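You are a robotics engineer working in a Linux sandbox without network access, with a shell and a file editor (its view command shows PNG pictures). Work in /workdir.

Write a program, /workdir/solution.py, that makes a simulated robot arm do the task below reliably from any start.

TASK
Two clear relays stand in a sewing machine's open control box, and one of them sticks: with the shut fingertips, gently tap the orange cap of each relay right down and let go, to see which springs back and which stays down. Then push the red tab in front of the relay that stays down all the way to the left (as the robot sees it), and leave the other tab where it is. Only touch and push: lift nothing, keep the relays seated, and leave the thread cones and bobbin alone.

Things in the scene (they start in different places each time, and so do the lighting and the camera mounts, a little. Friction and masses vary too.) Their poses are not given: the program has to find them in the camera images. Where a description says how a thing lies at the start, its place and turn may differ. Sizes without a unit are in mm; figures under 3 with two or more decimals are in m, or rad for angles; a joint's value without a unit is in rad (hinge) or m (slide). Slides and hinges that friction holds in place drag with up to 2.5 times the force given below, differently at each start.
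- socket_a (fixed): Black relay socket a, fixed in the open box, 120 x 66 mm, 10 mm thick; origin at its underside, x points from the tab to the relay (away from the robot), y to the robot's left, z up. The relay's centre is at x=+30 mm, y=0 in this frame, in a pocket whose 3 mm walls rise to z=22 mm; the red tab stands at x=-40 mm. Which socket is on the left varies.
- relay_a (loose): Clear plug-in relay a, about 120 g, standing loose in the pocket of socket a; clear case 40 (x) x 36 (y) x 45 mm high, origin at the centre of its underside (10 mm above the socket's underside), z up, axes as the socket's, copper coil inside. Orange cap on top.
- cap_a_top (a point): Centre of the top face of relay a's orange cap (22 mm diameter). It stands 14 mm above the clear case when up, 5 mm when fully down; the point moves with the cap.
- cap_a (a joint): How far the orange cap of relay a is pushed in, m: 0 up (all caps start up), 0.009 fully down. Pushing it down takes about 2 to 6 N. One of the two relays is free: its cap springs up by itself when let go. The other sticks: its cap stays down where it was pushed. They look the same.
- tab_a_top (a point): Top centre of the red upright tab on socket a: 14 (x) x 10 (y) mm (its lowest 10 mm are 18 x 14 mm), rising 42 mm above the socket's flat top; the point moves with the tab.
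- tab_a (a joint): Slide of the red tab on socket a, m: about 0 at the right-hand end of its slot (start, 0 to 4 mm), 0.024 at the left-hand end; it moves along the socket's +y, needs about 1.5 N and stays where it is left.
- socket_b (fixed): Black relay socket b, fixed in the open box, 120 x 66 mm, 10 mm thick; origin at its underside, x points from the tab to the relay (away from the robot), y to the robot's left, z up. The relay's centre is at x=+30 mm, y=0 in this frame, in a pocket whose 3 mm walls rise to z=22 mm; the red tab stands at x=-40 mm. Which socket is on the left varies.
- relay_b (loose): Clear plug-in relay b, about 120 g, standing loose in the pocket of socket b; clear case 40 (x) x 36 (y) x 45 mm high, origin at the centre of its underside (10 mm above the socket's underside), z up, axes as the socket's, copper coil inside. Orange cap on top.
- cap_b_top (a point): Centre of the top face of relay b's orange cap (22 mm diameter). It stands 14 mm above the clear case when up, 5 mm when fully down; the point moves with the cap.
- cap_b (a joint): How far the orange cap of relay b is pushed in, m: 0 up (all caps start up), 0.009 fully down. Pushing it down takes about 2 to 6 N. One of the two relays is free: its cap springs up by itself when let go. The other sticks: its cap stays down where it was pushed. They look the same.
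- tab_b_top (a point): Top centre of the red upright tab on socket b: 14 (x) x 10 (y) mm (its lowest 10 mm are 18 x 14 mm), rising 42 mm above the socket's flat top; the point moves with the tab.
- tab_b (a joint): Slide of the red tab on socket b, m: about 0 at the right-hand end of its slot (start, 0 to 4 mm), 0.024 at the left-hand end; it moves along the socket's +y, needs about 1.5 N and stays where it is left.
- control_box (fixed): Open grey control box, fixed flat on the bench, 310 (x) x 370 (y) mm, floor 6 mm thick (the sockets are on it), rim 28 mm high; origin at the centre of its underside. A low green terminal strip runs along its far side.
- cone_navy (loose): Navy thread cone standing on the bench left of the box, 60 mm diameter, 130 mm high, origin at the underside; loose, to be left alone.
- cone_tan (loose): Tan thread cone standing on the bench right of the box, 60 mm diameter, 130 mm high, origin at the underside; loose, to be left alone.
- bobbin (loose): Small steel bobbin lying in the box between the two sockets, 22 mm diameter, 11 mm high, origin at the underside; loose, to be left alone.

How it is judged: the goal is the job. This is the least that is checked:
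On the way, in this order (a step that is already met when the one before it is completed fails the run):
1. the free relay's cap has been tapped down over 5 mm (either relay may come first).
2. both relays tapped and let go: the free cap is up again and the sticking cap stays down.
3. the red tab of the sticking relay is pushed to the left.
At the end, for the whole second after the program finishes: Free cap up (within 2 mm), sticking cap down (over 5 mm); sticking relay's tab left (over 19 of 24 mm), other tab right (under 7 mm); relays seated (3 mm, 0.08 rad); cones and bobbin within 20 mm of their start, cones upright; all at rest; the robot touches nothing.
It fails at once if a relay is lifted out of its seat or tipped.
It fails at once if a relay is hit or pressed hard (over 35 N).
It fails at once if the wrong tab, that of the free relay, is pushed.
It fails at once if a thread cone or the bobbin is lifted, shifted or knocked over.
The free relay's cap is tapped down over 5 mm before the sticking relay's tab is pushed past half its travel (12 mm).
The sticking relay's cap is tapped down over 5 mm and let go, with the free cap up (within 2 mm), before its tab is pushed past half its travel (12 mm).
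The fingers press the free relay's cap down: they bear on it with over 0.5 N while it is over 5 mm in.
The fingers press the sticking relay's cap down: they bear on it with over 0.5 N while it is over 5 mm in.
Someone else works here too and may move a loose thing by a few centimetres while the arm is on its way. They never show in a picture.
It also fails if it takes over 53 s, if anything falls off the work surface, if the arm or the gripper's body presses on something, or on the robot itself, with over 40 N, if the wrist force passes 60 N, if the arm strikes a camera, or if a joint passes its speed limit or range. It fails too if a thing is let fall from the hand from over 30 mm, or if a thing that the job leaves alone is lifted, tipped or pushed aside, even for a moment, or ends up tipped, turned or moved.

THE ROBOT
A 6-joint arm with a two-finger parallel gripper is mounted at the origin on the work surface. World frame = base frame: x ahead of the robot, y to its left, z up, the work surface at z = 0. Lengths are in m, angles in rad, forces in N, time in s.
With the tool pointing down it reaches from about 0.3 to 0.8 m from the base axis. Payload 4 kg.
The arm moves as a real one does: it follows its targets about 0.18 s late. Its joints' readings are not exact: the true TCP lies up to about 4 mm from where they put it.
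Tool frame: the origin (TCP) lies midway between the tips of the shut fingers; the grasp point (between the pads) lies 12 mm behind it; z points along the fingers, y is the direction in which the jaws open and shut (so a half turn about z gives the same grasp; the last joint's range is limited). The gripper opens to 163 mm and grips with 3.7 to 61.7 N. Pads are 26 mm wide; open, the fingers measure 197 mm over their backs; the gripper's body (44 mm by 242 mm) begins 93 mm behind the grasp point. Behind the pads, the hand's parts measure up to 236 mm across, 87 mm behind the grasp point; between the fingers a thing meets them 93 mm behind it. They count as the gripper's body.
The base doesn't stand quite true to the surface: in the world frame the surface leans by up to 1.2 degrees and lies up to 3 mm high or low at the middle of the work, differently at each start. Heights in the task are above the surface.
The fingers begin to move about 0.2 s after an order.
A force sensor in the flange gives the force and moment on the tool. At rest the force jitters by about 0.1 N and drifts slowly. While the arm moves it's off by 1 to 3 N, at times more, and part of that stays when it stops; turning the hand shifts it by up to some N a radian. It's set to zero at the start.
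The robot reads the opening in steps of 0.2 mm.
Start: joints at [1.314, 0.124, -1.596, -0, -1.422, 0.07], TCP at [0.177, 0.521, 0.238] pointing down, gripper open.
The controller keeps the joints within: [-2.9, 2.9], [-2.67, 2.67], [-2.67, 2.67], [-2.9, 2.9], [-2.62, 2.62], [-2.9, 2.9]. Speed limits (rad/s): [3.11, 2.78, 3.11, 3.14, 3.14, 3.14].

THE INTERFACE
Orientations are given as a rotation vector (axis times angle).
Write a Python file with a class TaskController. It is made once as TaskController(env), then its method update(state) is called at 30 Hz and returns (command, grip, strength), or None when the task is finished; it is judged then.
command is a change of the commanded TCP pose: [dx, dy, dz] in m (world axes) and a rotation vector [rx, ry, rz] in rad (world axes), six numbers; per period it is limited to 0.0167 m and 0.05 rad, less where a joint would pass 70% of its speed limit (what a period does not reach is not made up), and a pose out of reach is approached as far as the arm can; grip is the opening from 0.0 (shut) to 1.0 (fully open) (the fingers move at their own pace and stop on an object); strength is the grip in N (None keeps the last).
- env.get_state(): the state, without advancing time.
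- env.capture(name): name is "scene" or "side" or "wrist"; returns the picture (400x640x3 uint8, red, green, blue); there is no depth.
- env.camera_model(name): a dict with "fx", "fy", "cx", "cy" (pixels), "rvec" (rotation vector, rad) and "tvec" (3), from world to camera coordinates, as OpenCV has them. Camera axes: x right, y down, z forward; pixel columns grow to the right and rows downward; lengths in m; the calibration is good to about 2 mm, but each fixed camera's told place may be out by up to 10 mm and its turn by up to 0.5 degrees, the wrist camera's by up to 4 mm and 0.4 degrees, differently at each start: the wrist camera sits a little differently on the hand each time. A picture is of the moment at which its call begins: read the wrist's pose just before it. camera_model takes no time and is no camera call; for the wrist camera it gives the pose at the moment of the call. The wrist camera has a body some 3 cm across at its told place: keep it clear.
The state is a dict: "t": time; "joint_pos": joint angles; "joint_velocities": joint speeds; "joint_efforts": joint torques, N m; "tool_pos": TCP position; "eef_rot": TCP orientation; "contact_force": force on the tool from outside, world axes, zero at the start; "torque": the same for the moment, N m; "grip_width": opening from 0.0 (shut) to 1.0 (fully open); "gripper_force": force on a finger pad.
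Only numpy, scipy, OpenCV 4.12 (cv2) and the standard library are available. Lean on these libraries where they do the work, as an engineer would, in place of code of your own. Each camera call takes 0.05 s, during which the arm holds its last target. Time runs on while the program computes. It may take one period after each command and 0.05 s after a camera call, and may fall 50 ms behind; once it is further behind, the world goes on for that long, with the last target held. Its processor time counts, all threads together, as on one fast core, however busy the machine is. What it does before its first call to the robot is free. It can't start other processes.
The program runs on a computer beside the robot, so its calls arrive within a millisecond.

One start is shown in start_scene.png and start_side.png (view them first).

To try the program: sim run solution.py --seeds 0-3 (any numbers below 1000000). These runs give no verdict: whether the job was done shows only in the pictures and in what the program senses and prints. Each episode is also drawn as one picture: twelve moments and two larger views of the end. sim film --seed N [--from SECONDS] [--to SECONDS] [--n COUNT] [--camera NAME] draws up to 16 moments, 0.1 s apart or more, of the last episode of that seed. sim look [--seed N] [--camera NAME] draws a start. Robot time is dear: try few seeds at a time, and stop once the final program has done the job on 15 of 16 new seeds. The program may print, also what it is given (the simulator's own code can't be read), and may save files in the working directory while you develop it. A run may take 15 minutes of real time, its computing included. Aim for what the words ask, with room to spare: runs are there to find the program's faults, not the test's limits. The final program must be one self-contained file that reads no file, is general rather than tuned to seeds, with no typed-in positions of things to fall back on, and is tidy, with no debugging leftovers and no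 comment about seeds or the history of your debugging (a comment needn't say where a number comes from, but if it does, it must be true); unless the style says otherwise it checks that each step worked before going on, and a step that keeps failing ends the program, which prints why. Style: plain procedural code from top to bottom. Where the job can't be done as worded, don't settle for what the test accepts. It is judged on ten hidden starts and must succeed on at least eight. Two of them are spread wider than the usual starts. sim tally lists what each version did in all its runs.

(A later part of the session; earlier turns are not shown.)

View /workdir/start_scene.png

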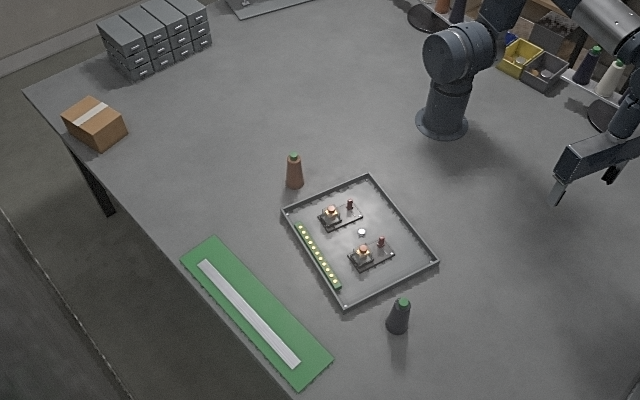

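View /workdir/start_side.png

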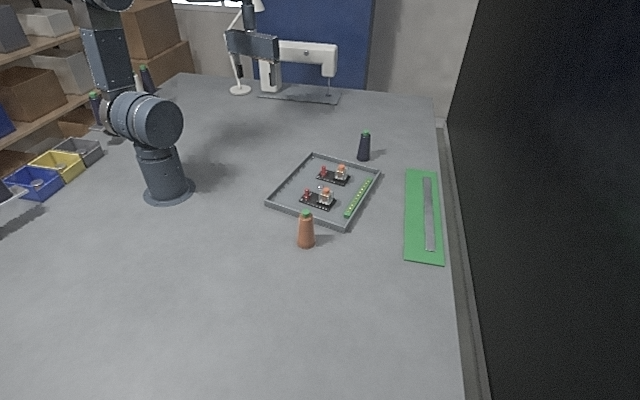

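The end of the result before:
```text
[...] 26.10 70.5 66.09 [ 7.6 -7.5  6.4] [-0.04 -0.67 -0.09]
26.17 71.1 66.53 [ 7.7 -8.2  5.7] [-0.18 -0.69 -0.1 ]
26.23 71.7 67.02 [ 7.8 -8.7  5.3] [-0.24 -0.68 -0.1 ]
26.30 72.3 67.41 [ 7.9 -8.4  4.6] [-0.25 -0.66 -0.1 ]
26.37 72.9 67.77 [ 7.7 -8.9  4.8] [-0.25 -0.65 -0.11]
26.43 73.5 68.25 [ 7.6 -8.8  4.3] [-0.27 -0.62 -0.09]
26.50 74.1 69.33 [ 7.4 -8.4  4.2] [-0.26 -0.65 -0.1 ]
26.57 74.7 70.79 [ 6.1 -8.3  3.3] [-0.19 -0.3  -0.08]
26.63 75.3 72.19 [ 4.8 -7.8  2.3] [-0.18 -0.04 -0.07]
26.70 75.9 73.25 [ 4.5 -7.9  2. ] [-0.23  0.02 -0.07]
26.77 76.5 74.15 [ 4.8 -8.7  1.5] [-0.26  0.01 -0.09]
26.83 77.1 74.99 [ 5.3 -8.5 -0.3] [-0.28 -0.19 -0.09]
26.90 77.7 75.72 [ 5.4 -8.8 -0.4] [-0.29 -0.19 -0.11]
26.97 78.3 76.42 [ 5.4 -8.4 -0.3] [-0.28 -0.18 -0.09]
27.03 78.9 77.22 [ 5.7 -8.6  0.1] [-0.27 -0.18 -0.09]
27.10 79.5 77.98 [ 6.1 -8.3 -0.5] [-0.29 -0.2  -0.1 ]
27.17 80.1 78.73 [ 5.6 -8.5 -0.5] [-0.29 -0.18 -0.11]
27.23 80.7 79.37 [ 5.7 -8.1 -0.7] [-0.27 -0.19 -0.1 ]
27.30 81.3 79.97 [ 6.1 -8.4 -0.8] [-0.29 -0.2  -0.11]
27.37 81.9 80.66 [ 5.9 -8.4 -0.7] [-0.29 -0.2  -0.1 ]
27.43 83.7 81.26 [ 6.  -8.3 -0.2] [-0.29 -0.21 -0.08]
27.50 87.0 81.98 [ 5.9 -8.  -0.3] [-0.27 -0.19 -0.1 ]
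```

```bash
cd /workdir; python3 -c "
import cv2,numpy as np
o=[]
for t,(x,y) in [('c0',(570,110)),('f1',(60,100)),('d0',(550,225)),('d0',(540,300)),('f1',(320,100))]:
  i=cv2.imread(f'dev/q_{t}.png')[y-50:y+50,max(x-50,0):x+50]; h=cv2.cvtColor(i,cv2.COLOR_BGR2HSV)
  H=np.clip(((h[...,0].astype(int)+90)%180-90+6)*8,0,255).astype(np.uint8)
  o.append(np.vstack([i,cv2.applyColorMap(H,cv2.COLORMAP_JET),cv2.applyColorMap(h[...,1],cv2.COLORMAP_JET)]))
  if t=='c0': print(h[52,10:100:3].T)
cv2.imwrite('dev/m.png',cv2.resize(np.hstack(o),None,fx=3.5,fy=3.5,interpolation=0))
"
```

View /workdir/dev/m.png

```text
[[  9   9   9   9  10  14  18  18  18  17  12  11  11  11  10  10  10  10
   11  11  10  10  11  11  10  10  10  30  90  80]
 [ 59  64  63  64  65  61  63  74  73  78 112 143 142 146 145  96 135 134
  136 136 135 139 135 139 137 123  59   4   4   6]
 [117 119 121 119 121 122 157 144 137 128 150 153 154 147 146 222 172 177
  176 176 177 173 177 172 171 159 138 127 132 128]]
```

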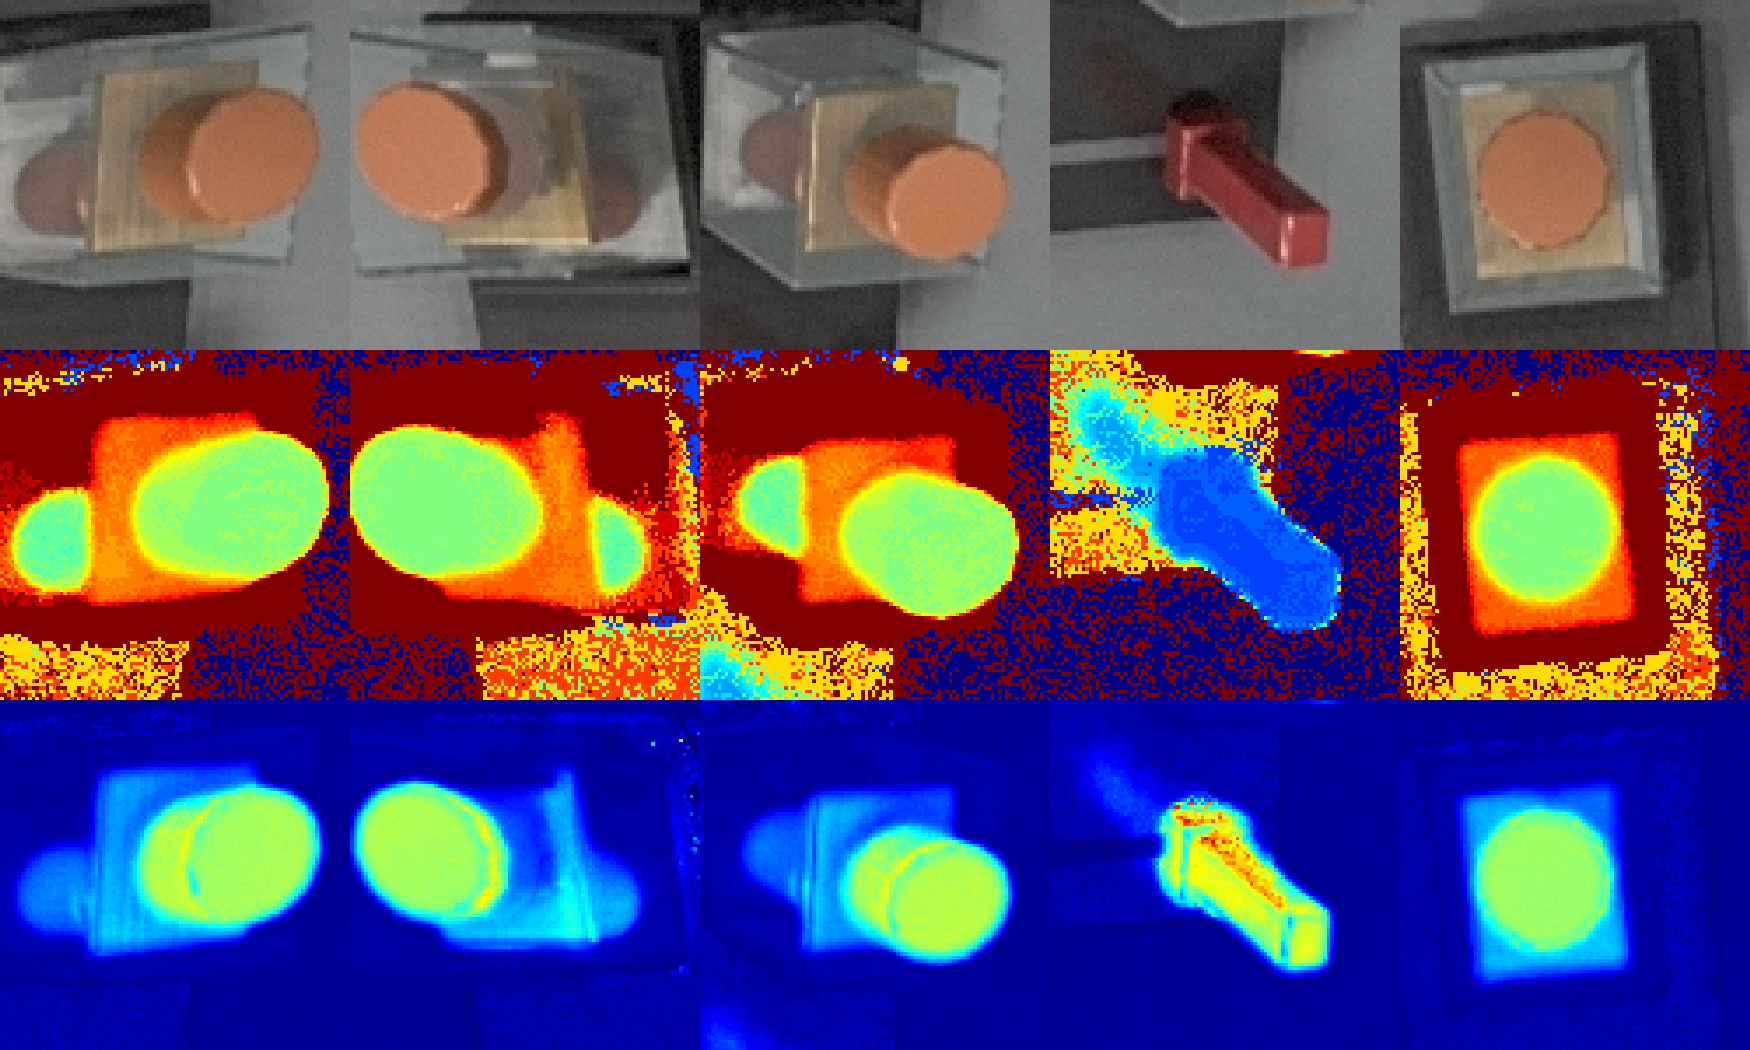

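```bash
cd /workdir; cat > solution.py <<'E'
"""Tap both relay caps, see which one stays down, and push that relay's red tab to the left.

A fixed camera finds the sockets roughly, two wrist pictures place the caps and tabs exactly,
and every push is ended by the force sensor at the part's own end stop.
Functions that move the arm are generators: each yields one command per control period.
"""
import cv2
import numpy as np
from scipy.optimize import least_squares
from scipy.spatial.transform import Rotation

PERIOD = 1 / 30
UP = np.array([0.0, 0.0, 1.0])
TRIES = 3

# Sizes of the parts, m. The Z values are heights above the work surface.
CAP_TOP_Z, CAP_RADIUS, CAP_HEIGHT, CAP_STROKE = 0.075, 0.011, 0.014, 0.009
TAB_TOP_Z, TAB_HEIGHT, TAB_FOOT_HEIGHT, TAB_HALF_WIDTH = 0.058, 0.042, 0.010, 0.005
TAB_STROKE, TAB_START_MAX = 0.024, 0.004
TAB_TO_CAP_X, TAB_TO_CAP_Y = 0.070, 0.010
FINGERS_HALF_WIDTH = 0.017

# Colours in OpenCV's HSV, with the hue wrapped to -90..89 so that red is one range.
ORANGE_HUES, RED_HUES, MIN_SATURATION, MIN_VALUE = (6, 14), (-8, 4), 90, 35

# Motion: m, m/s, rad/s, N.
TRAVEL_Z, LOOK_Z, HOVER = 0.23, 0.125, 0.030
TRAVEL_SPEED, TURN_SPEED, LOWER_SPEED, PUSH_SPEED, CREEP_SPEED = 0.35, 0.9, 0.018, 0.007, 0.0025
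GRIP_FORCE, TOUCH_FORCE, STOP_RISE, CAP_MAX_FORCE, TAB_MAX_FORCE = 30.0, 1.0, 3.5, 21.0, 9.0
TAB_OVERLAP, TAB_GAP = 0.013, 0.009


class StepFailed(Exception):
    """A step did not work; the message says why."""


# ---------------------------------------------------------------- seeing

def take_view(env, camera):
    """Take a picture; return the camera model with the outlines of the orange and red patches."""
    view = dict(env.camera_model(camera))
    hue, saturation, value = cv2.split(cv2.cvtColor(env.capture(camera), cv2.COLOR_RGB2HSV))
    hue = (hue.astype(int) + 90) % 180 - 90
    vivid = (saturation > MIN_SATURATION) & (value > MIN_VALUE)
    for part, (low, high) in (("cap", ORANGE_HUES), ("tab", RED_HUES)):
        mask = (vivid & (hue >= low) & (hue <= high)).astype(np.uint8)
        if camera == "wrist":
            mask = cv2.morphologyEx(mask, cv2.MORPH_OPEN, np.ones((3, 3), np.uint8))
        mask = cv2.morphologyEx(mask, cv2.MORPH_CLOSE, np.ones((3, 3), np.uint8))
        contours, _ = cv2.findContours(mask, cv2.RETR_EXTERNAL, cv2.CHAIN_APPROX_SIMPLE)
        view[part] = [cv2.convexHull(c)[:, 0].astype(np.float32) for c in contours if len(c) > 3]
    return view


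def project(view, points):
    """Pixels of world points."""
    p = Rotation.from_rotvec(view["rvec"]).apply(points) + view["tvec"]
    return p[:, :2] / p[:, 2:] * [view["fx"], view["fy"]] + [view["cx"], view["cy"]]


def back_project(view, pixel, z):
    """The world point at height z that shows at a pixel."""
    to_world = Rotation.from_rotvec(view["rvec"]).inv()
    eye = -to_world.apply(view["tvec"])
    ray = to_world.apply([(pixel[0] - view["cx"]) / view["fx"],
                          (pixel[1] - view["cy"]) / view["fy"], 1.0])
    return eye + ray * (z - eye[2]) / ray[2]


def circle(count):
    angles = np.linspace(0, 2 * np.pi, count, endpoint=False)
    return np.column_stack([np.cos(angles), np.sin(angles)])


def cap_shape(top, pushed=0.0):
    """Rim points of the part of a cap that stands above its case; top is the cap's top when up."""
    ring = np.column_stack([CAP_RADIUS * circle(24), np.zeros(24)]) + top
    return np.vstack([ring - pushed * UP, ring - CAP_HEIGHT * UP])


def tab_shape(top, yaw):
    """Corner points of a tab and its wider foot."""
    levels = [(0.007, TAB_HALF_WIDTH, 0.0), (0.009, 0.007, TAB_FOOT_HEIGHT - TAB_HEIGHT),
              (0.009, 0.007, -TAB_HEIGHT)]
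    corners = [(i * x, j * y, z) for x, y, z in levels for i in (-1, 1) for j in (-1, 1)]
    return Rotation.from_euler("z", yaw).apply(corners) + top


def area_ratio(view, outline, shape):
    """Area of an outline over the area that a shape would cover in the picture."""
    expected = cv2.convexHull(project(view, shape).astype(np.float32))
    return cv2.contourArea(outline) / cv2.contourArea(expected)


def match_outline(view, part, shape):
    """The outline in a view that agrees best with a part's expected shape."""
    pixels = project(view, shape)
    outlines = [o for o in view[part] if 0.4 < area_ratio(view, o, shape) < 2.0]
    offsets = [np.linalg.norm(o.mean(axis=0) - pixels.mean(axis=0)) for o in outlines]
    if not outlines or min(offsets) > 0.15 * view["fx"]:
        raise StepFailed(f"the wrist camera shows no {part} where one is expected")
    return outlines[np.argmin(offsets)]


def fit_shape(views, part, shape_of, guess):
    """The parameters (m) with which shape_of(parameters) best fills the part's outlines."""
    directions = circle(24).T
    extents = [(match_outline(v, part, shape_of(guess)) @ directions).max(axis=0) for v in views]

    def misfit(parameters):
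        shape = shape_of(parameters)
        return np.concatenate([(project(v, shape) @ directions).max(axis=0) - extent
                               for v, extent in zip(views, extents)])

    fit = least_squares(misfit, guess, loss="soft_l1", x_scale=0.001)
    if np.median(np.abs(fit.fun)) > 3.0:
        raise StepFailed(f"a {part} does not have the expected outline")
    return fit.x


def socket_yaw(cap, tab):
    """Heading of a socket's x axis, from its cap and its tab at the right-hand end."""
    return np.arctan2(cap[1] - tab[1], cap[0] - tab[0]) - np.arctan2(TAB_TO_CAP_Y, TAB_TO_CAP_X)


def pair_up(view):
    """Rough (cap top, tab top) of each socket in a fixed camera's view, the left one first."""
    caps = [(o, back_project(view, o.mean(axis=0), CAP_TOP_Z - CAP_HEIGHT / 2)) for o in view["cap"]]
    caps = [(o, np.r_[p[:2], CAP_TOP_Z]) for o, p in caps]
    caps = [p for o, p in caps if 0.15 < area_ratio(view, o, cap_shape(p)) < 2.5]
    pairs = []
    for outline in sorted(view["tab"], key=cv2.contourArea, reverse=True):
        tab = np.r_[back_project(view, outline.mean(axis=0), TAB_TOP_Z - TAB_HEIGHT / 2)[:2], TAB_TOP_Z]
        in_reach = 0.25 < np.linalg.norm(tab[:2]) < 0.85 and tab[0] > 0
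        is_new = all(np.linalg.norm(tab - other) > 0.06 for _, other in pairs)
        if not (in_reach and is_new and 0.1 < area_ratio(view, outline, tab_shape(tab, 0.0)) < 2.5):
            continue
        behind = [cap for cap in caps if abs(socket_yaw(cap, tab)) < 1.2]
        errors = [abs(np.linalg.norm((cap - tab)[:2]) - TAB_TO_CAP_X) for cap in behind]
        if behind and min(errors) < 0.025:
            pairs.append((behind[np.argmin(errors)], tab))
    return sorted(pairs, key=lambda pair: -pair[0][1])


def find_sockets(env):
    """Rough (cap top, tab top) of the left and the right socket, from a fixed camera."""
    for camera in ("scene", "side") * TRIES:
        pairs = pair_up(take_view(env, camera))
        if len(pairs) == 2:
            return pairs
    raise StepFailed("the fixed cameras do not show two relays with a red tab in front of each")


def measure_socket(views, name, cap, tab):
    """Refine a socket's rough cap and tab from wrist views taken at different places."""
    cap = fit_shape(views, "cap", cap_shape, cap)
    rough_yaw = socket_yaw(cap, tab)
    tab_z = cap[2] - CAP_TOP_Z + TAB_TOP_Z
    tab = np.r_[fit_shape(views, "tab", lambda xy: tab_shape(np.r_[xy, tab_z], rough_yaw), tab[:2]), tab_z]
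    if abs(cap[2] - CAP_TOP_Z) > 0.018 or abs(np.linalg.norm((cap - tab)[:2]) - TAB_TO_CAP_X) > 0.008:
        raise StepFailed(f"the {name} cap and tab do not stand as a socket's should")
    yaw = socket_yaw(cap, tab)
    return {"name": name, "cap": cap, "tab": tab, "yaw": yaw,
            "left": np.array([-np.sin(yaw), np.cos(yaw), 0.0])}


def cap_sunk(before, after, socket):
    """How far a cap went down between two wrist views from one place."""
    def shape_of(pushed):
        return cap_shape(socket["cap"], pushed[0])
    return (fit_shape([after], "cap", shape_of, [0.004]) - fit_shape([before], "cap", shape_of, [0.004]))[0]


def tab_slid(before, after, socket):
    """How far a tab went to the left between two wrist views from one place."""
    def shape_of(slide):
        return tab_shape(socket["tab"] + slide[0] * socket["left"], socket["yaw"])
    return (fit_shape([after], "tab", shape_of, [0.012]) - fit_shape([before], "tab", shape_of, [0.012]))[0]


# ---------------------------------------------------------------- moving

def tool_pos(env):
    return np.array(env.get_state()["tool_pos"])


def shift(vector):
    """The command for a pure translation."""
    return np.r_[vector, 0.0, 0.0, 0.0]


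def settle(env):
    """Hold the target until the arm has caught up with it."""
    for period in range(30):
        last = tool_pos(env)
        yield np.zeros(6)
        if period >= 6 and np.linalg.norm(tool_pos(env) - last) < 0.00012:
            return


def glide(env, move, turn=np.zeros(3)):
    """Move and turn the tool smoothly by the given amounts, and come to rest."""
    distance = np.linalg.norm(move)
    seconds = max(0.2 + 2.0 * np.sqrt(distance), 1.5 * distance / TRAVEL_SPEED,
                  1.5 * np.linalg.norm(turn) / TURN_SPEED)
    u = np.linspace(0, 1, int(seconds / PERIOD) + 2)
    for share in np.diff(u * u * (3 - 2 * u)):
        yield share * np.r_[move, turn]
    yield from settle(env)


def go_to(env, position, yaw):
    """Bring the tool, pointing down, to a position; its x axis heads along yaw."""
    rotation = Rotation.from_euler("xz", [np.pi, yaw])
    for attempt in range(TRIES + 1):
        state = env.get_state()
        move = position - state["tool_pos"]
        turn = (rotation * Rotation.from_rotvec(state["eef_rot"]).inv()).as_rotvec()
        if np.linalg.norm(move) < 0.002 and np.linalg.norm(turn) < 0.01:
            return
        if attempt < TRIES:
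            yield from glide(env, move, turn)
    raise StepFailed(f"the arm does not reach {np.round(position, 3)}")


def push_to_stop(env, direction, reach, stroke, max_force, speed=PUSH_SPEED):
    """Advance until a part that slides by about `stroke` meets its end stop.

    The stop shows as a rise of the force above what the part took while it slid, or as
    max_force. Returns how far the tool went from first touch to the stop, or None if it met
    no stop within `reach`.
    """
    start = tool_pos(env)
    readings, touch, drag = [], 0.0, 0.0
    commanded = 0.0
    while commanded < reach:
        readings.append(-np.dot(env.get_state()["contact_force"], direction))
        force = np.mean(readings[-3:]) - np.median(readings[:12])
        travel = np.dot(tool_pos(env) - start, direction)
        if force < TOUCH_FORCE:
            touch = travel
        near_stop = travel - touch > stroke - 0.0025
        if not near_stop:
            drag = force
        if force > min(drag + STOP_RISE, max_force):
            return travel - touch
        step = PERIOD * (CREEP_SPEED if near_stop or force > 0.6 * max_force else speed)
        commanded += step
        yield shift(step * direction)
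    return None


def rise_to(env, z):
    yield from glide(env, max(z - tool_pos(env)[2], 0.0) * UP)


# ---------------------------------------------------------------- the job

def look_from(env, pose):
    yield from go_to(env, *pose)
    return take_view(env, "wrist")


def survey(env):
    """Find both sockets. Returns them, a pose from which both show, and the view from there."""
    rough = find_sockets(env)
    yaw = np.mean([socket_yaw(cap, tab) for cap, tab in rough])
    ahead = np.array([np.cos(yaw), np.sin(yaw)])
    middle = np.mean([cap[:2] for cap, _ in rough], axis=0)
    near_pose = (np.r_[middle - 0.095 * ahead, LOOK_Z], yaw)
    far_pose = (np.r_[middle - 0.020 * ahead, LOOK_Z], yaw)
    yield from go_to(env, np.r_[near_pose[0][:2], TRAVEL_Z], yaw)
    for attempt in range(TRIES):
        near_view = yield from look_from(env, near_pose)
        far_view = yield from look_from(env, far_pose)
        try:
            sockets = [measure_socket([near_view, far_view], name, cap, tab)
                       for name, (cap, tab) in zip(("left", "right"), rough)]
            return sockets, far_pose, far_view
        except StepFailed:
            if attempt == TRIES - 1:
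                raise


def tap_cap(env, socket):
    """Press a cap down to its stop and let go. Notes the TCP's height at the stop in the socket."""
    cap, yaw = socket["cap"], socket["yaw"]
    for _ in range(TRIES):
        yield from go_to(env, cap + HOVER * UP, yaw)
        yield from go_to(env, cap + 0.013 * UP, yaw)
        stroke = yield from push_to_stop(env, -UP, 0.036, CAP_STROKE, CAP_MAX_FORCE)
        socket["stop_z"] = tool_pos(env)[2]
        yield from rise_to(env, cap[2] + HOVER)
        if stroke is not None and stroke > CAP_STROKE - 0.002:
            return
    raise StepFailed(f"the {socket['name']} cap does not go right down")


def find_sticking(env, sockets, pose, before):
    """Tap both caps and look at them. Returns the sticking relay's socket, then the free one's."""
    for _ in range(2):
        for socket in sockets:
            yield from tap_cap(env, socket)
        for _ in range(TRIES):
            after = yield from look_from(env, pose)
            sunk = np.array([cap_sunk(before, after, socket) for socket in sockets])
            if sunk.max() > 0.006 and abs(sunk.min()) < 0.002:
                return sockets[np.argmax(sunk)], sockets[np.argmin(sunk)]
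            yield from settle(env)
        if sunk.max() > 0.003:
            break
    raise StepFailed(f"not one cap up and one down: they are {np.round(1000 * sunk, 1)} mm in")


def push_tab(env, socket, pose, before):
    """Push a tab to the left-hand end of its slot, and see that it is there."""
    left, yaw = socket["left"], socket["yaw"]
    top_z = socket["stop_z"] + CAP_STROKE - CAP_TOP_Z + TAB_TOP_Z
    least_stroke = TAB_STROKE - TAB_START_MAX
    slid = 0.0
    for attempt in range(TRIES):
        gap = TAB_GAP + 0.004 * attempt
        beside = socket["tab"] + (slid - TAB_HALF_WIDTH - gap - FINGERS_HALF_WIDTH) * left
        yield from go_to(env, np.r_[beside[:2], socket["cap"][2] + HOVER], yaw)
        yield from go_to(env, np.r_[beside[:2], top_z + 0.008], yaw)
        blocked = yield from push_to_stop(env, -UP, 0.008 + TAB_OVERLAP, np.inf, TAB_MAX_FORCE, LOWER_SPEED)
        stroke = None
        if blocked is None:
            yield from settle(env)
            stroke = yield from push_to_stop(env, left, gap + TAB_STROKE + 0.016, least_stroke, TAB_MAX_FORCE)
            yield from glide(env, -0.007 * left)
        yield from rise_to(env, LOOK_Z)
        after = yield from look_from(env, pose)
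        slid = tab_slid(before, after, socket)
        if stroke is not None and slid > least_stroke - 0.001:
            return after
    raise StepFailed(f"the {socket['name']} tab went only {1000 * slid:.0f} mm to the left")


def do_job(env):
    try:
        sockets, pose, before = yield from survey(env)
        if env.get_state()["grip_width"] > 0.03:
            raise StepFailed("the fingers do not shut")
        sticking, free = yield from find_sticking(env, sockets, pose, before)
        after = yield from push_tab(env, sticking, pose, before)
        if cap_sunk(before, after, sticking) < 0.005 or cap_sunk(before, after, free) > 0.002:
            raise StepFailed("a cap has moved since it was tapped")
        if tab_slid(before, after, free) > 0.003:
            raise StepFailed("the free relay's tab has moved")
        print(f"Done: the {sticking['name']} relay sticks, and its tab is pushed to the left.")
    except StepFailed as reason:
        print(f"Stopped: {reason}.")
        yield from rise_to(env, LOOK_Z)


class TaskController:
    def __init__(self, env):
        self.commands = do_job(env)

    def update(self, state):
        command = next(self.commands, None)
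        return None if command is None else (command, 0.0, GRIP_FORCE)
E
cat > dev/tail.py <<'E'

# ---- dev logging
import pickle, os, time
_tag=None; _n=[0]; _log=[]
def _wrapf(name):
    f=globals()[name]
    def g(*a,**k):
        r=f(*a,**k)
        if name=='measure_socket': print(' ',r['name'],'rough',a[2].round(3),'cap',r['cap'].round(4),'tab',r['tab'].round(4),'yaw %.3f d %.1f'%(r['yaw'],1e3*np.linalg.norm((r['cap']-r['tab'])[:2])))
        else: print('  ',name,a[2]['name'],'%.1f'%(r*1e3))
        return r
    globals()[name]=g
for _x in ['measure_socket','cap_sunk','tab_slid']: _wrapf(_x)
_p=push_to_stop
def push_to_stop(env,d,*a):
    s0=env.get_state(); i0=len(_log)
    r=yield from _p(env,d,*a)
    s=env.get_state(); F=[-np.dot(x['contact_force']-s0['contact_force'],d) for x in _log[i0:]]
    print('  push t %.1f-%.1f'%(s0['t'],s['t']),'went %.1f'%(1e3*np.dot(s['tool_pos']-s0['tool_pos'],d)),'stroke',None if r is None else round(r*1e3,1),'z %.1f'%(1e3*s['tool_pos'][2]),'F',np.round(F[::-1][::12][::-1],1).tolist())
    if r is not None: env.snap('c')
    return r
class _Env:
    def __init__(s,e): s.e=e; s.get_state=e.get_state; s.camera_model=e.camera_model; s.ims=[]
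    def capture(s,n):
        m=s.e.camera_model(n); im=s.e.capture(n); s.ims.append((n,m,im)); return im
    def snap(s,k):
        if SNAP: s.capture('wrist')
SNAP=%SNAP%
_T=TaskController
class TaskController(_T):
    def __init__(s,env): s.env=_Env(env); super().__init__(s.env)
    def update(s,st):
        _log.append(st); r=super().update(st)
        if r is None:
            fn='/workdir/dev/run_%d.pkl'%len([f for f in os.listdir('/workdir/dev') if f.startswith('run_')]+[0]*0)
            fn=fn[:-4]+'_%d.pkl'%(int(s.env.ims[0][1]['fx']*1000)%100000)
            pickle.dump((s.env.ims,_log),open(fn,'wb')); print(fn)
        return r
E
mk(){ (cat solution.py; sed "s/%SNAP%/$1/" dev/tail.py) > dbg.py; }; mk True; sim run dbg.py --seeds 1-2
```

```text
seed 1: ran (31.67 s)
  peaks (forces smoothed over 0.04 s; joint_speed as a share of its limit): {'wrist_N': 12.05, 'joint_speed': 0.27}
  printed:
      left rough [0.557 0.072 0.075] cap [0.5453 0.0701 0.0675] tab [0.4792 0.0399 0.0505] yaw 0.286 d 72.7
      right rough [ 0.618 -0.084  0.075] cap [ 0.603  -0.092   0.0669] tab [ 0.5365 -0.1214  0.0499] yaw 0.275 d 72.7
      push t 7.5-10.5 went 16.1 stroke 9.2 z 64.1 F [0.4, 0.5, 0.4, 5.8, 5.6, 6.0, 5.5, 10.0]
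      push t 13.4-16.5 went 16.9 stroke 9.1 z 63.3 F [-0.5, -0.1, -0.7, 2.2, 3.3, 4.5, 5.6, 8.9]
       cap_sunk left 9.0
       cap_sunk right -0.9
      push t 20.6-21.8 went 18.2 stroke None z 45.2 F [0.0, 0.1, 0.3]
      push t 22.0-27.2 went 27.3 stroke 22.3 z 42.3 F [0.5, 0.5, 3.6, 3.6, 3.7, 3.5, 3.4, 3.5, 3.7, 3.6, 3.9, 3.6, 7.7]
       tab_slid left 22.1
       cap_sunk left 9.2
       cap_sunk right -0.5
       tab_slid right 0.1
    Done: the left relay sticks, and its tab is pushed to the left.
    /workdir/dev/run_1_7471.pkl
seed 2: ran (21.92 s, 0.05 s of it while the program computed)
  peaks (forces smoothed over 0.04 s; joint_speed as a share of its limit): {'wrist_N': 11.72, 'joint_speed': 0.25}
  printed:
      left rough [0.688 0.037 0.075] cap [0.6786 0.0195 0.068 ] tab [0.6086 0.0317 0.051 ] yaw -0.314 d 71.1
      right rough [ 0.636 -0.113  0.075] cap [ 0.6239 -0.1353  0.0652] tab [ 0.5532 -0.1237  0.0482] yaw -0.304 d 71.6
      push t 7.8-11.1 went 17.2 stroke 9.3 z 63.8 F [0.2, 0.1, -0.1, 0.6, 5.5, 5.2, 4.7, 5.0, 9.3]
      push t 14.1-17.1 went 16.4 stroke 9.1 z 61.7 F [0.0, 0.1, 0.2, 2.7, 4.2, 5.4, 5.8, 9.1]
       cap_sunk left 8.7
       cap_sunk right -2.5
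       cap_sunk left 8.5
       cap_sunk right -2.2
       cap_sunk left 8.4
       cap_sunk right -2.2
    Stopped: not one cap up and one down: they are [ 8.4 -2.2] mm in.
    /workdir/dev/run_0_7471.pkl
seed 1 drawn, picture: /workdir/pics/film_4_1.png
seed 2 drawn, picture: /workdir/pics/film_4_2.png
2 run
```

```bash
cd /workdir; cat > dev/show.py <<'E'
import sys,pickle,cv2,numpy as np
sys.path.insert(0,'/workdir'); import solution as S
class E:
    def __init__(s,m,im): s.m=m; s.im=im
    def camera_model(s,n): return s.m
    def capture(s,n): return s.im
def views(fn): return [(S.take_view(E(m,im),n),im) for n,m,im in pickle.load(open(fn,'rb'))[0]]
if __name__=='__main__':
  o=[]
  for fn in sys.argv[1:]:
    for v,im in views(fn)[1:7]:
        im=im[...,::-1].copy()
        for k,c in (('cap',(255,0,0)),('tab',(0,255,0))): cv2.polylines(im,[x.astype(np.int32) for x in v[k]],True,c)
        o.append(im)
  while len(o)%3: o.append(o[0]*0)
  cv2.imwrite('/workdir/dev/m.png',np.vstack([np.hstack(o[i:i+3]) for i in range(0,len(o),3)]))
E
python3 dev/show.py dev/run_1_7471.pkl dev/run_0_7471.pkl
```

View /workdir/dev/m.png

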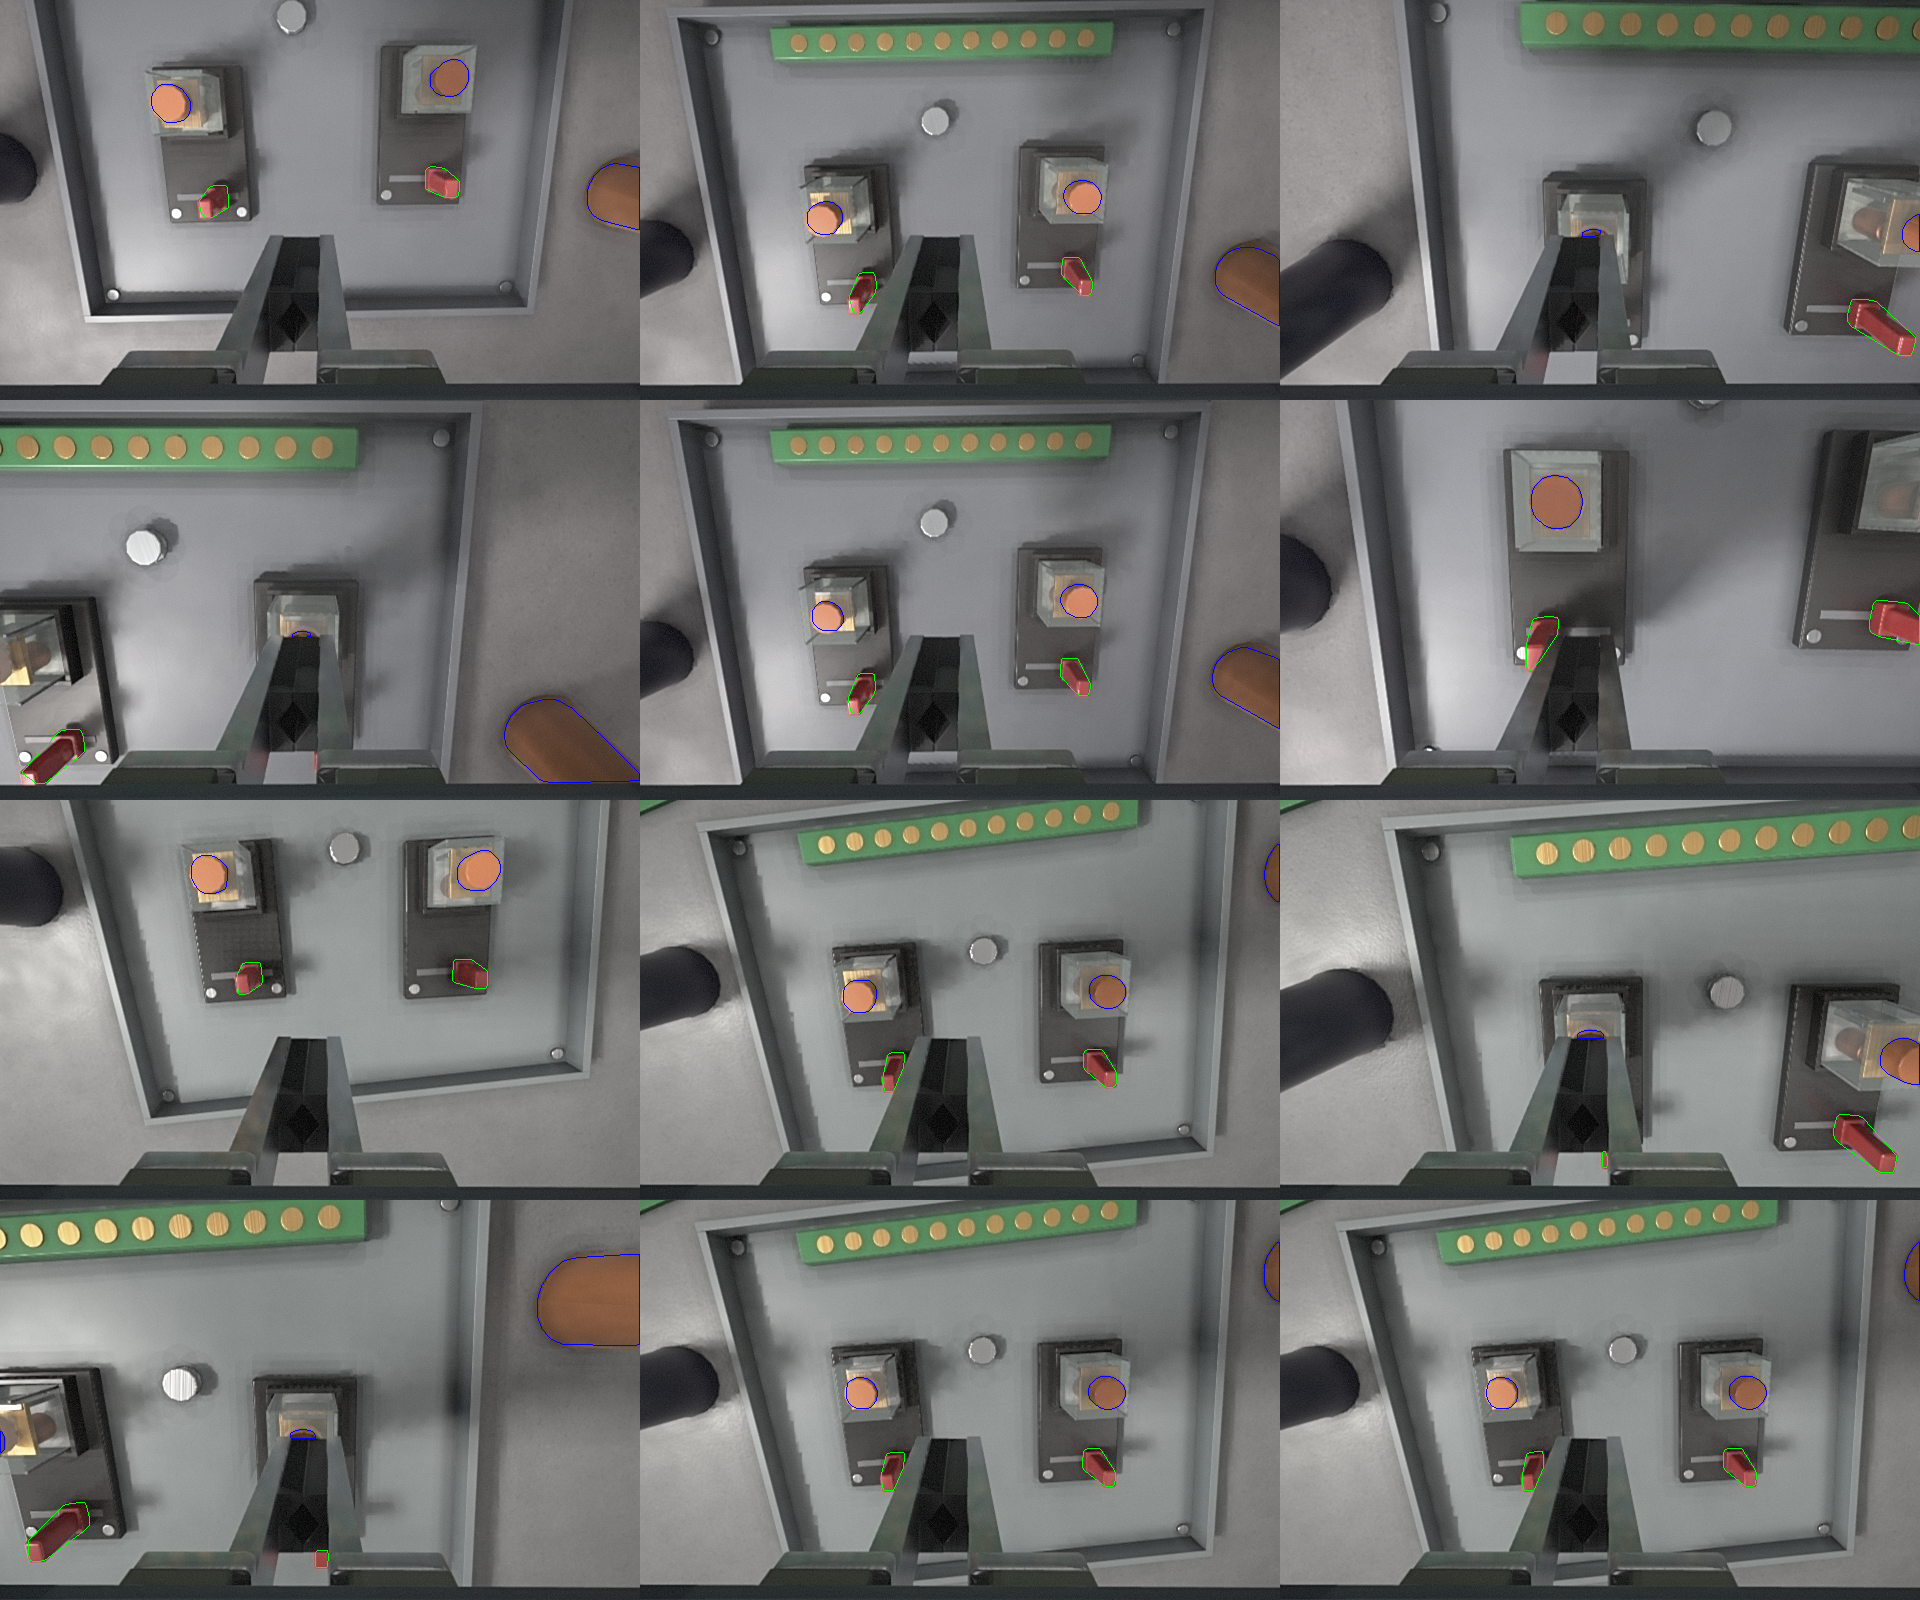

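```bash
cd /workdir; cat > dev/an.py <<'E'
from show import *
from scipy.optimize import least_squares
np.set_printoptions(suppress=True,precision=2)
D=S.circle(24).T
for fn,caps in (('dev/run_1_7471.pkl',[[.5453,.0701,.07],[.603,-.092,.07]]),('dev/run_0_7471.pkl',[[.6786,.0195,.07],[.6239,-.1353,.07]])):
    V=[v for v,_ in views(fn)]
    for v in V[1:]:
        print('eye',-S.Rotation.from_rotvec(v['rvec']).inv().apply(v['tvec'])*1e3)
    for c in caps:
        ex=[(S.match_outline(v,'cap',S.cap_shape(np.array(c)))@D).max(0) for v in V[1:3]]
        f=least_squares(lambda p:np.concatenate([(S.project(v,S.cap_shape(p[:3]))@D).max(0)+p[3]*1e3-e for v,e in zip(V[1:3],ex)]),c+[0],x_scale=1e-3)
        print(f.x*1e3,f.fun.std())
        for k in (1,2,5):
            v=V[k]; e=(S.match_outline(v,'cap',S.cap_shape(np.array(c)))@D).max(0)
            g=least_squares(lambda p:(S.project(v,S.cap_shape(np.r_[p[:2],f.x[2]],p[2]))@D).max(0)+f.x[3]*1e3-e,c[:2]+[.004],x_scale=1e-3)
            print('   ',k,g.x*1e3,g.fun.std())
E
python3 dev/an.py
```

```text
eye [569.49 -20.74 298.84]
eye [640.39  -1.08 297.27]
eye [617.61  83.08 237.19]
eye [676.09 -81.38 236.38]
eye [641.53  -1.52 298.61]
eye [551.82  49.43 215.32]
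eye [640.28  -0.62 298.12]
[546.04  68.8   71.76  -1.92] 1.232995379648859
    1 [545.84  69.41   0.42] 1.1253888936447614
    2 [545.81  68.56   1.9 ] 0.6735350839195727
    5 [546.83  67.8    8.47] 0.7211106501668008
[603.03 -90.4   71.74  -1.87] 0.7648068277745662
    1 [603.22 -90.63   2.13] 0.4827818421559231
    2 [603.14 -90.41  -0.82] 0.7020063886071738
    5 [601.59 -90.38  -0.45] 0.6832985014786951
eye [639.27 -39.39 298.52]
eye [709.45 -64.8  299.56]
eye [745.92 -10.58 236.87]
eye [ 690.71 -166.18  234.81]
eye [708.71 -65.64 299.69]
eye [708.81 -65.3  299.38]
eye [708.87 -64.89 298.76]
[678.42  18.53  72.28  -1.86] 0.8939358529177459
    1 [678.56  18.72   1.1 ] 0.8686946199855908
    2 [678.34  18.73   0.94] 0.7974673000020819
    5 [678.64  17.44   6.37] 0.7391266711094938
[ 624.24 -134.17   68.5    -1.25] 0.8271047449797226
    1 [ 624.36 -133.67   -1.26] 0.7039354837407994
    2 [ 623.62 -134.83    2.46] 0.3305410645731549
    5 [ 622.12 -135.12    2.62] 0.18847555706189886
```

```bash
cd /workdir; python3 - <<'E'
s=open('solution.py').read()
def rep(a,b,new):
    global s
    i=s.index(a); j=s.index(b,i); s=s[:i]+new+s[j:]
def sub(a,b):
    global s
    assert s.count(a)==1,a; s=s.replace(a,b)
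sub("0.23, 0.125, 0.030","0.23, 0.135, 0.030")
sub("0.013, 0.009\n","0.013, 0.013\n")
sub('0.15 * view["fx"]','0.1 * view["fx"]')
rep("def fit_shape","def socket_yaw",'''def fit_shape(views, part, shape_of, guess):
    """The parameters (m) with which shape_of(parameters) best fills the part's outlines.

    Outlines are compared by their extents in many directions. Blur and light make them all a
    little too wide or too narrow, so the mean misfit is left out.
    """
    directions = circle(24).T
    extents = [(match_outline(v, part, shape_of(guess)) @ directions).max(axis=0) for v in views]

    def misfit(parameters):
        shape = shape_of(parameters)
        errors = np.concatenate([(project(v, shape) @ directions).max(axis=0) - extent
                                 for v, extent in zip(views, extents)])
        return errors - errors.mean()

    fit = least_squares(misfit, guess, loss="soft_l1", x_scale=0.001)
    if np.median(np.abs(fit.fun)) > 3.0:
        raise StepFailed(f"a {part} does not have the expected outline")
    return fit.x


''')
sub("in a fixed camera's view, the left","in a view, the left")
rep("def find_sockets","# ---------------------------------------------------------------- moving",'''def find_sockets(env, cameras):
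    """Rough (cap top, tab top) of the left and the right socket, from the first camera to show both."""
    for camera in cameras * TRIES:
        pairs = pair_up(take_view(env, camera))
        if len(pairs) == 2:
            return pairs
    raise StepFailed("the cameras do not show two relays with a red tab in front of each")


def measure_socket(views, name, cap, tab):
    """Refine a socket's rough cap and tab from the near and the far wrist view."""
    cap = fit_shape(views, "cap", cap_shape, cap)
    rough_yaw = socket_yaw(cap, tab)
    tab_z = cap[2] - CAP_TOP_Z + TAB_TOP_Z
    tab_xy = fit_shape(views[:1], "tab", lambda xy: tab_shape(np.r_[xy, tab_z], rough_yaw), tab[:2])
    if abs(cap[2] - CAP_TOP_Z) > 0.018 or abs(np.linalg.norm(cap[:2] - tab_xy) - TAB_TO_CAP_X) > 0.008:
        raise StepFailed(f"the {name} cap and tab do not stand as a socket's should")
    yaw = socket_yaw(cap, tab_xy)
    return {"name": name, "cap": cap, "tab": np.r_[tab_xy, tab_z], "yaw": yaw,
            "left": np.array([-np.sin(yaw), np.cos(yaw), 0.0])}


def cap_sunk(before, after, socket):
    """How far a cap went down between two pairs of wrist views. Its relay may shift in the pocket."""
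    def shape_of(x_y_pushed):
        return cap_shape(np.r_[x_y_pushed[:2], socket["cap"][2]], x_y_pushed[2])

    guess = np.r_[socket["cap"][:2], CAP_STROKE / 2]
    return (fit_shape(after, "cap", shape_of, guess) - fit_shape(before, "cap", shape_of, guess))[2]


def tab_slid(before, after, socket):
    """How far a tab went to the left between two wrist views."""
    def shape_of(xy):
        return tab_shape(np.r_[xy, socket["tab"][2]], socket["yaw"])

    left = socket["left"][:2]
    guess = socket["tab"][:2] + TAB_STROKE / 2 * left
    return (fit_shape([after], "tab", shape_of, guess) - fit_shape([before], "tab", shape_of, guess)) @ left


''')
rep("def look_from","def push_tab",'''def viewing_poses(pairs):
    """A near and a far (position, yaw) for the wrist camera. The near one shows the tabs clear of the fingers."""
    (left_cap, _), (right_cap, _) = pairs
    across = left_cap - right_cap
    yaw = np.arctan2(-across[0], across[1])
    ahead = np.array([np.cos(yaw), np.sin(yaw)])
    middle = (left_cap + right_cap)[:2] / 2
    return [(np.r_[middle - back * ahead, LOOK_Z], yaw) for back in (0.100, 0.010)]


def look_from(env, poses):
    views = []
    for position, yaw in poses:
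        yield from go_to(env, position, yaw)
        views.append(take_view(env, "wrist"))
    return views


def survey(env):
    """Find both sockets. Returns them, the viewing poses, and the views from there."""
    position, yaw = viewing_poses(find_sockets(env, ["scene", "side"]))[0]
    yield from go_to(env, np.r_[position[:2], TRAVEL_Z], yaw)
    pairs = find_sockets(env, ["wrist"])
    poses = viewing_poses(pairs)
    for attempt in range(TRIES):
        views = yield from look_from(env, poses)
        try:
            sockets = [measure_socket(views, name, cap, tab)
                       for name, (cap, tab) in zip(("left", "right"), pairs)]
            return sockets, poses, views
        except StepFailed:
            if attempt == TRIES - 1:
                raise


def tap_cap(env, socket):
    """Press a cap down to its stop and let go. Notes the felt height of its top in the socket."""
    cap, yaw = socket["cap"], socket["yaw"]
    for _ in range(TRIES):
        yield from go_to(env, cap + HOVER * UP, yaw)
        yield from go_to(env, cap + 0.012 * UP, yaw)
        stroke = yield from push_to_stop(env, -UP, 0.033, CAP_STROKE, CAP_MAX_FORCE)
        stop_z = tool_pos(env)[2]
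        yield from rise_to(env, cap[2] + HOVER)
        if stroke is not None:
            socket["felt_z"] = max(socket.get("felt_z", stop_z), stop_z + stroke)
            if socket["felt_z"] - stop_z > CAP_STROKE - 0.002:
                socket["felt_z"] = stop_z + CAP_STROKE
                return
    raise StepFailed(f"the {socket['name']} cap does not go right down")


def find_sticking(env, sockets, poses, before):
    """Tap both caps and look at them. Returns the sticking relay's socket, then the free one's."""
    for _ in range(2):
        for socket in sockets:
            yield from tap_cap(env, socket)
        for _ in range(2):
            after = yield from look_from(env, poses)
            sunk = np.array([cap_sunk(before, after, socket) for socket in sockets])
            if sunk.min() < CAP_STROKE / 2 < sunk.max() and np.ptp(sunk) > CAP_STROKE / 2:
                return sockets[np.argmax(sunk)], sockets[np.argmin(sunk)]
    raise StepFailed(f"not one cap up and one down: they are {np.round(1000 * sunk, 1)} mm in")


''')
sub('socket["stop_z"] + CAP_STROKE - CAP_TOP_Z','socket["felt_z"] - CAP_TOP_Z')
sub("""        after = yield from look_from(env, pose)
        slid""","""        after, = yield from look_from(env, [pose])
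        slid""")
sub("end of its slot, and see that it is there.","end of its slot. Returns the view that shows it there.")
rep("        sockets, pose, before =","        print(f\"Done",'''        sockets, poses, before = yield from survey(env)
        if env.get_state()["grip_width"] > 0.03:
            raise StepFailed("the fingers do not shut")
        sticking, free = yield from find_sticking(env, sockets, poses, before)
        after = yield from push_tab(env, sticking, poses[0], before[0])
        if tab_slid(before[0], after, free) > 0.003:
            raise StepFailed("the free relay's tab has moved")
''')
open('solution.py','w').write(s)
E
rm dev/run_*; sed -i "s#^            fn=.*##; s#            pickle.dump((s.env#            fn='/workdir/dev/run_%05d.pkl'%(int(abs(s.env.ims[0][1]['tvec'][0])*1e7)%100000); pickle.dump((s.env#" dev/tail.py
mk(){ (cat solution.py; sed "s/%SNAP%/$1/" dev/tail.py) > dbg.py; }; mk False; sim run dbg.py --seeds 2-5
```

```text
seed 2: ran (36.62 s)
  peaks (forces smoothed over 0.04 s; joint_speed as a share of its limit): {'wrist_N': 11.65, 'joint_speed': 0.25}
  printed:
      left rough [0.678 0.019 0.075] cap [0.6784 0.0182 0.0723] tab [0.6087 0.0295 0.0553] yaw -0.302 d 70.6
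      right rough [ 0.624 -0.132  0.075] cap [ 0.6244 -0.1339  0.0687] tab [ 0.5548 -0.1222  0.0517] yaw -0.309 d 70.6
      push t 9.2-12.8 went 19.9 stroke 9.1 z 63.9 F [0.1, 0.2, 0.5, 0.3, 0.1, 5.1, 5.0, 5.4, 5.4, 10.3]
      push t 15.8-19.1 went 19.0 stroke 9.1 z 61.6 F [0.0, 0.0, -0.1, -0.4, 1.8, 3.6, 4.8, 5.5, 8.9]
       cap_sunk left 13.6
       cap_sunk right 0.5
      push t 24.7-25.9 went 18.2 stroke None z 45.3 F [0.3, 0.7, 0.3]
      push t 26.1-32.2 went 35.9 stroke 20.6 z 42.3 F [0.5, 0.7, 0.6, 0.8, 0.7, 0.4, 2.6, 2.9, 2.8, 3.1, 2.8, 3.1, 3.0, 2.8, 2.8, 7.1]
       tab_slid left 20.4
       tab_slid right -0.4
    Done: the left relay sticks, and its tab is pushed to the left.
    /workdir/dev/run_88153.pkl
seed 3: ran (38.95 s)
  peaks (forces smoothed over 0.04 s; joint_speed as a share of its limit): {'wrist_N': 16.31, 'joint_speed': 0.28}
  printed:
      left rough [ 0.585 -0.04   0.075] cap [ 0.5871 -0.04    0.0716] tab [ 0.5186 -0.0545  0.0546] yaw 0.067 d 70.1
      right rough [ 0.626 -0.203  0.075] cap [ 0.627  -0.2056  0.07  ] tab [ 0.5575 -0.2136  0.053 ] yaw -0.028 d 70.0
      push t 8.4-12.3 went 21.5 stroke 9.2 z 61.4 F [-0.1, 0.0, 0.4, 0.5, 0.8, 10.1, 10.2, 9.7, 9.8, 13.9]
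      push t 15.3-19.0 went 21.2 stroke 9.2 z 61.3 F [-0.1, -0.1, -0.1, -0.5, 0.0, 2.1, 3.9, 5.2, 5.6, 8.8]
       cap_sunk left 9.2
       cap_sunk right -0.4
      push t 26.4-27.5 went 18.2 stroke None z 43.1 F [0.3, 0.4, 0.1]
      push t 27.8-34.4 went 36.5 stroke 23.1 z 40.1 F [0.5, 0.0, 0.2, 0.1, -0.0, 3.0, 3.8, 4.0, 3.9, 3.8, 3.7, 4.0, 3.7, 3.4, 4.0, 3.7, 8.0]
       tab_slid left 22.4
       tab_slid right -0.1
    Done: the left relay sticks, and its tab is pushed to the left.
    /workdir/dev/run_78446.pkl
seed 4: ran (34.62 s)
  peaks (forces smoothed over 0.04 s; joint_speed as a share of its limit): {'wrist_N': 16.19, 'joint_speed': 0.26}
  printed:
      left rough [0.635 0.002 0.075] cap [0.6367 0.0036 0.0709] tab [0.5662 0.0123 0.0539] yaw -0.265 d 71.1
      right rough [ 0.61  -0.15   0.075] cap [ 0.6112 -0.1526  0.0706] tab [ 0.5413 -0.1408  0.0536] yaw -0.310 d 70.9
      push t 8.1-11.3 went 16.8 stroke 9.2 z 66.0 F [0.3, 0.2, 0.4, 1.1, 10.5, 10.1, 10.2, 10.3, 14.5]
      push t 14.3-17.1 went 15.7 stroke 9.1 z 66.9 F [-0.2, 0.1, 0.0, 2.3, 4.0, 5.0, 6.1, 9.4]
       cap_sunk left 9.2
       cap_sunk right 0.3
      push t 22.9-24.1 went 18.2 stroke None z 47.2 F [0.5, 0.4, 0.4]
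      push t 24.4-30.3 went 34.5 stroke 21.7 z 44.2 F [0.2, 0.5, 0.8, 0.4, 0.6, 2.3, 2.2, 2.6, 2.6, 2.3, 3.0, 2.2, 2.2, 2.4, 6.8]
       tab_slid left 21.0
       tab_slid right -0.1
    Done: the left relay sticks, and its tab is pushed to the left.
    /workdir/dev/run_82708.pkl
seed 5: ran (34.82 s)
  peaks (forces smoothed over 0.04 s; joint_speed as a share of its limit): {'wrist_N': 16.47, 'joint_speed': 0.22}
  printed:
      left rough [0.515 0.182 0.075] cap [0.5153 0.1809 0.0741] tab [0.4444 0.1827 0.0571] yaw -0.167 d 71.0
      right rough [0.496 0.037 0.075] cap [0.4962 0.0364 0.0707] tab [0.4261 0.0398 0.0537] yaw -0.190 d 70.2
      push t 6.9-10.3 went 19.9 stroke 9.1 z 66.3 F [-0.1, -0.0, -0.3, 0.4, 2.4, 3.8, 5.3, 5.9, 9.6]
      push t 13.3-16.7 went 18.5 stroke 9.2 z 63.8 F [-0.0, -0.0, 0.2, -0.1, 10.0, 10.0, 9.8, 10.0, 14.7]
       cap_sunk left 0.2
       cap_sunk right 10.0
      push t 22.9-24.1 went 18.2 stroke None z 45.4 F [0.1, -0.4, -0.1]
      push t 24.3-30.2 went 36.2 stroke 20.7 z 42.4 F [-0.1, 0.0, 0.2, 0.3, 0.0, 0.0, 3.5, 3.7, 3.6, 3.9, 3.3, 3.7, 3.6, 4.0, 8.8]
       tab_slid right 20.5
       tab_slid left 0.6
    Done: the right relay sticks, and its tab is pushed to the left.
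    /workdir/dev/run_57067.pkl
seed 2 drawn, picture: /workdir/pics/film_8_2.png
seed 3 drawn, picture: /workdir/pics/film_8_3.png
seed 4 drawn, picture: /workdir/pics/film_8_4.png
seed 5 drawn, picture: /workdir/pics/film_8_5.png
4 run
```

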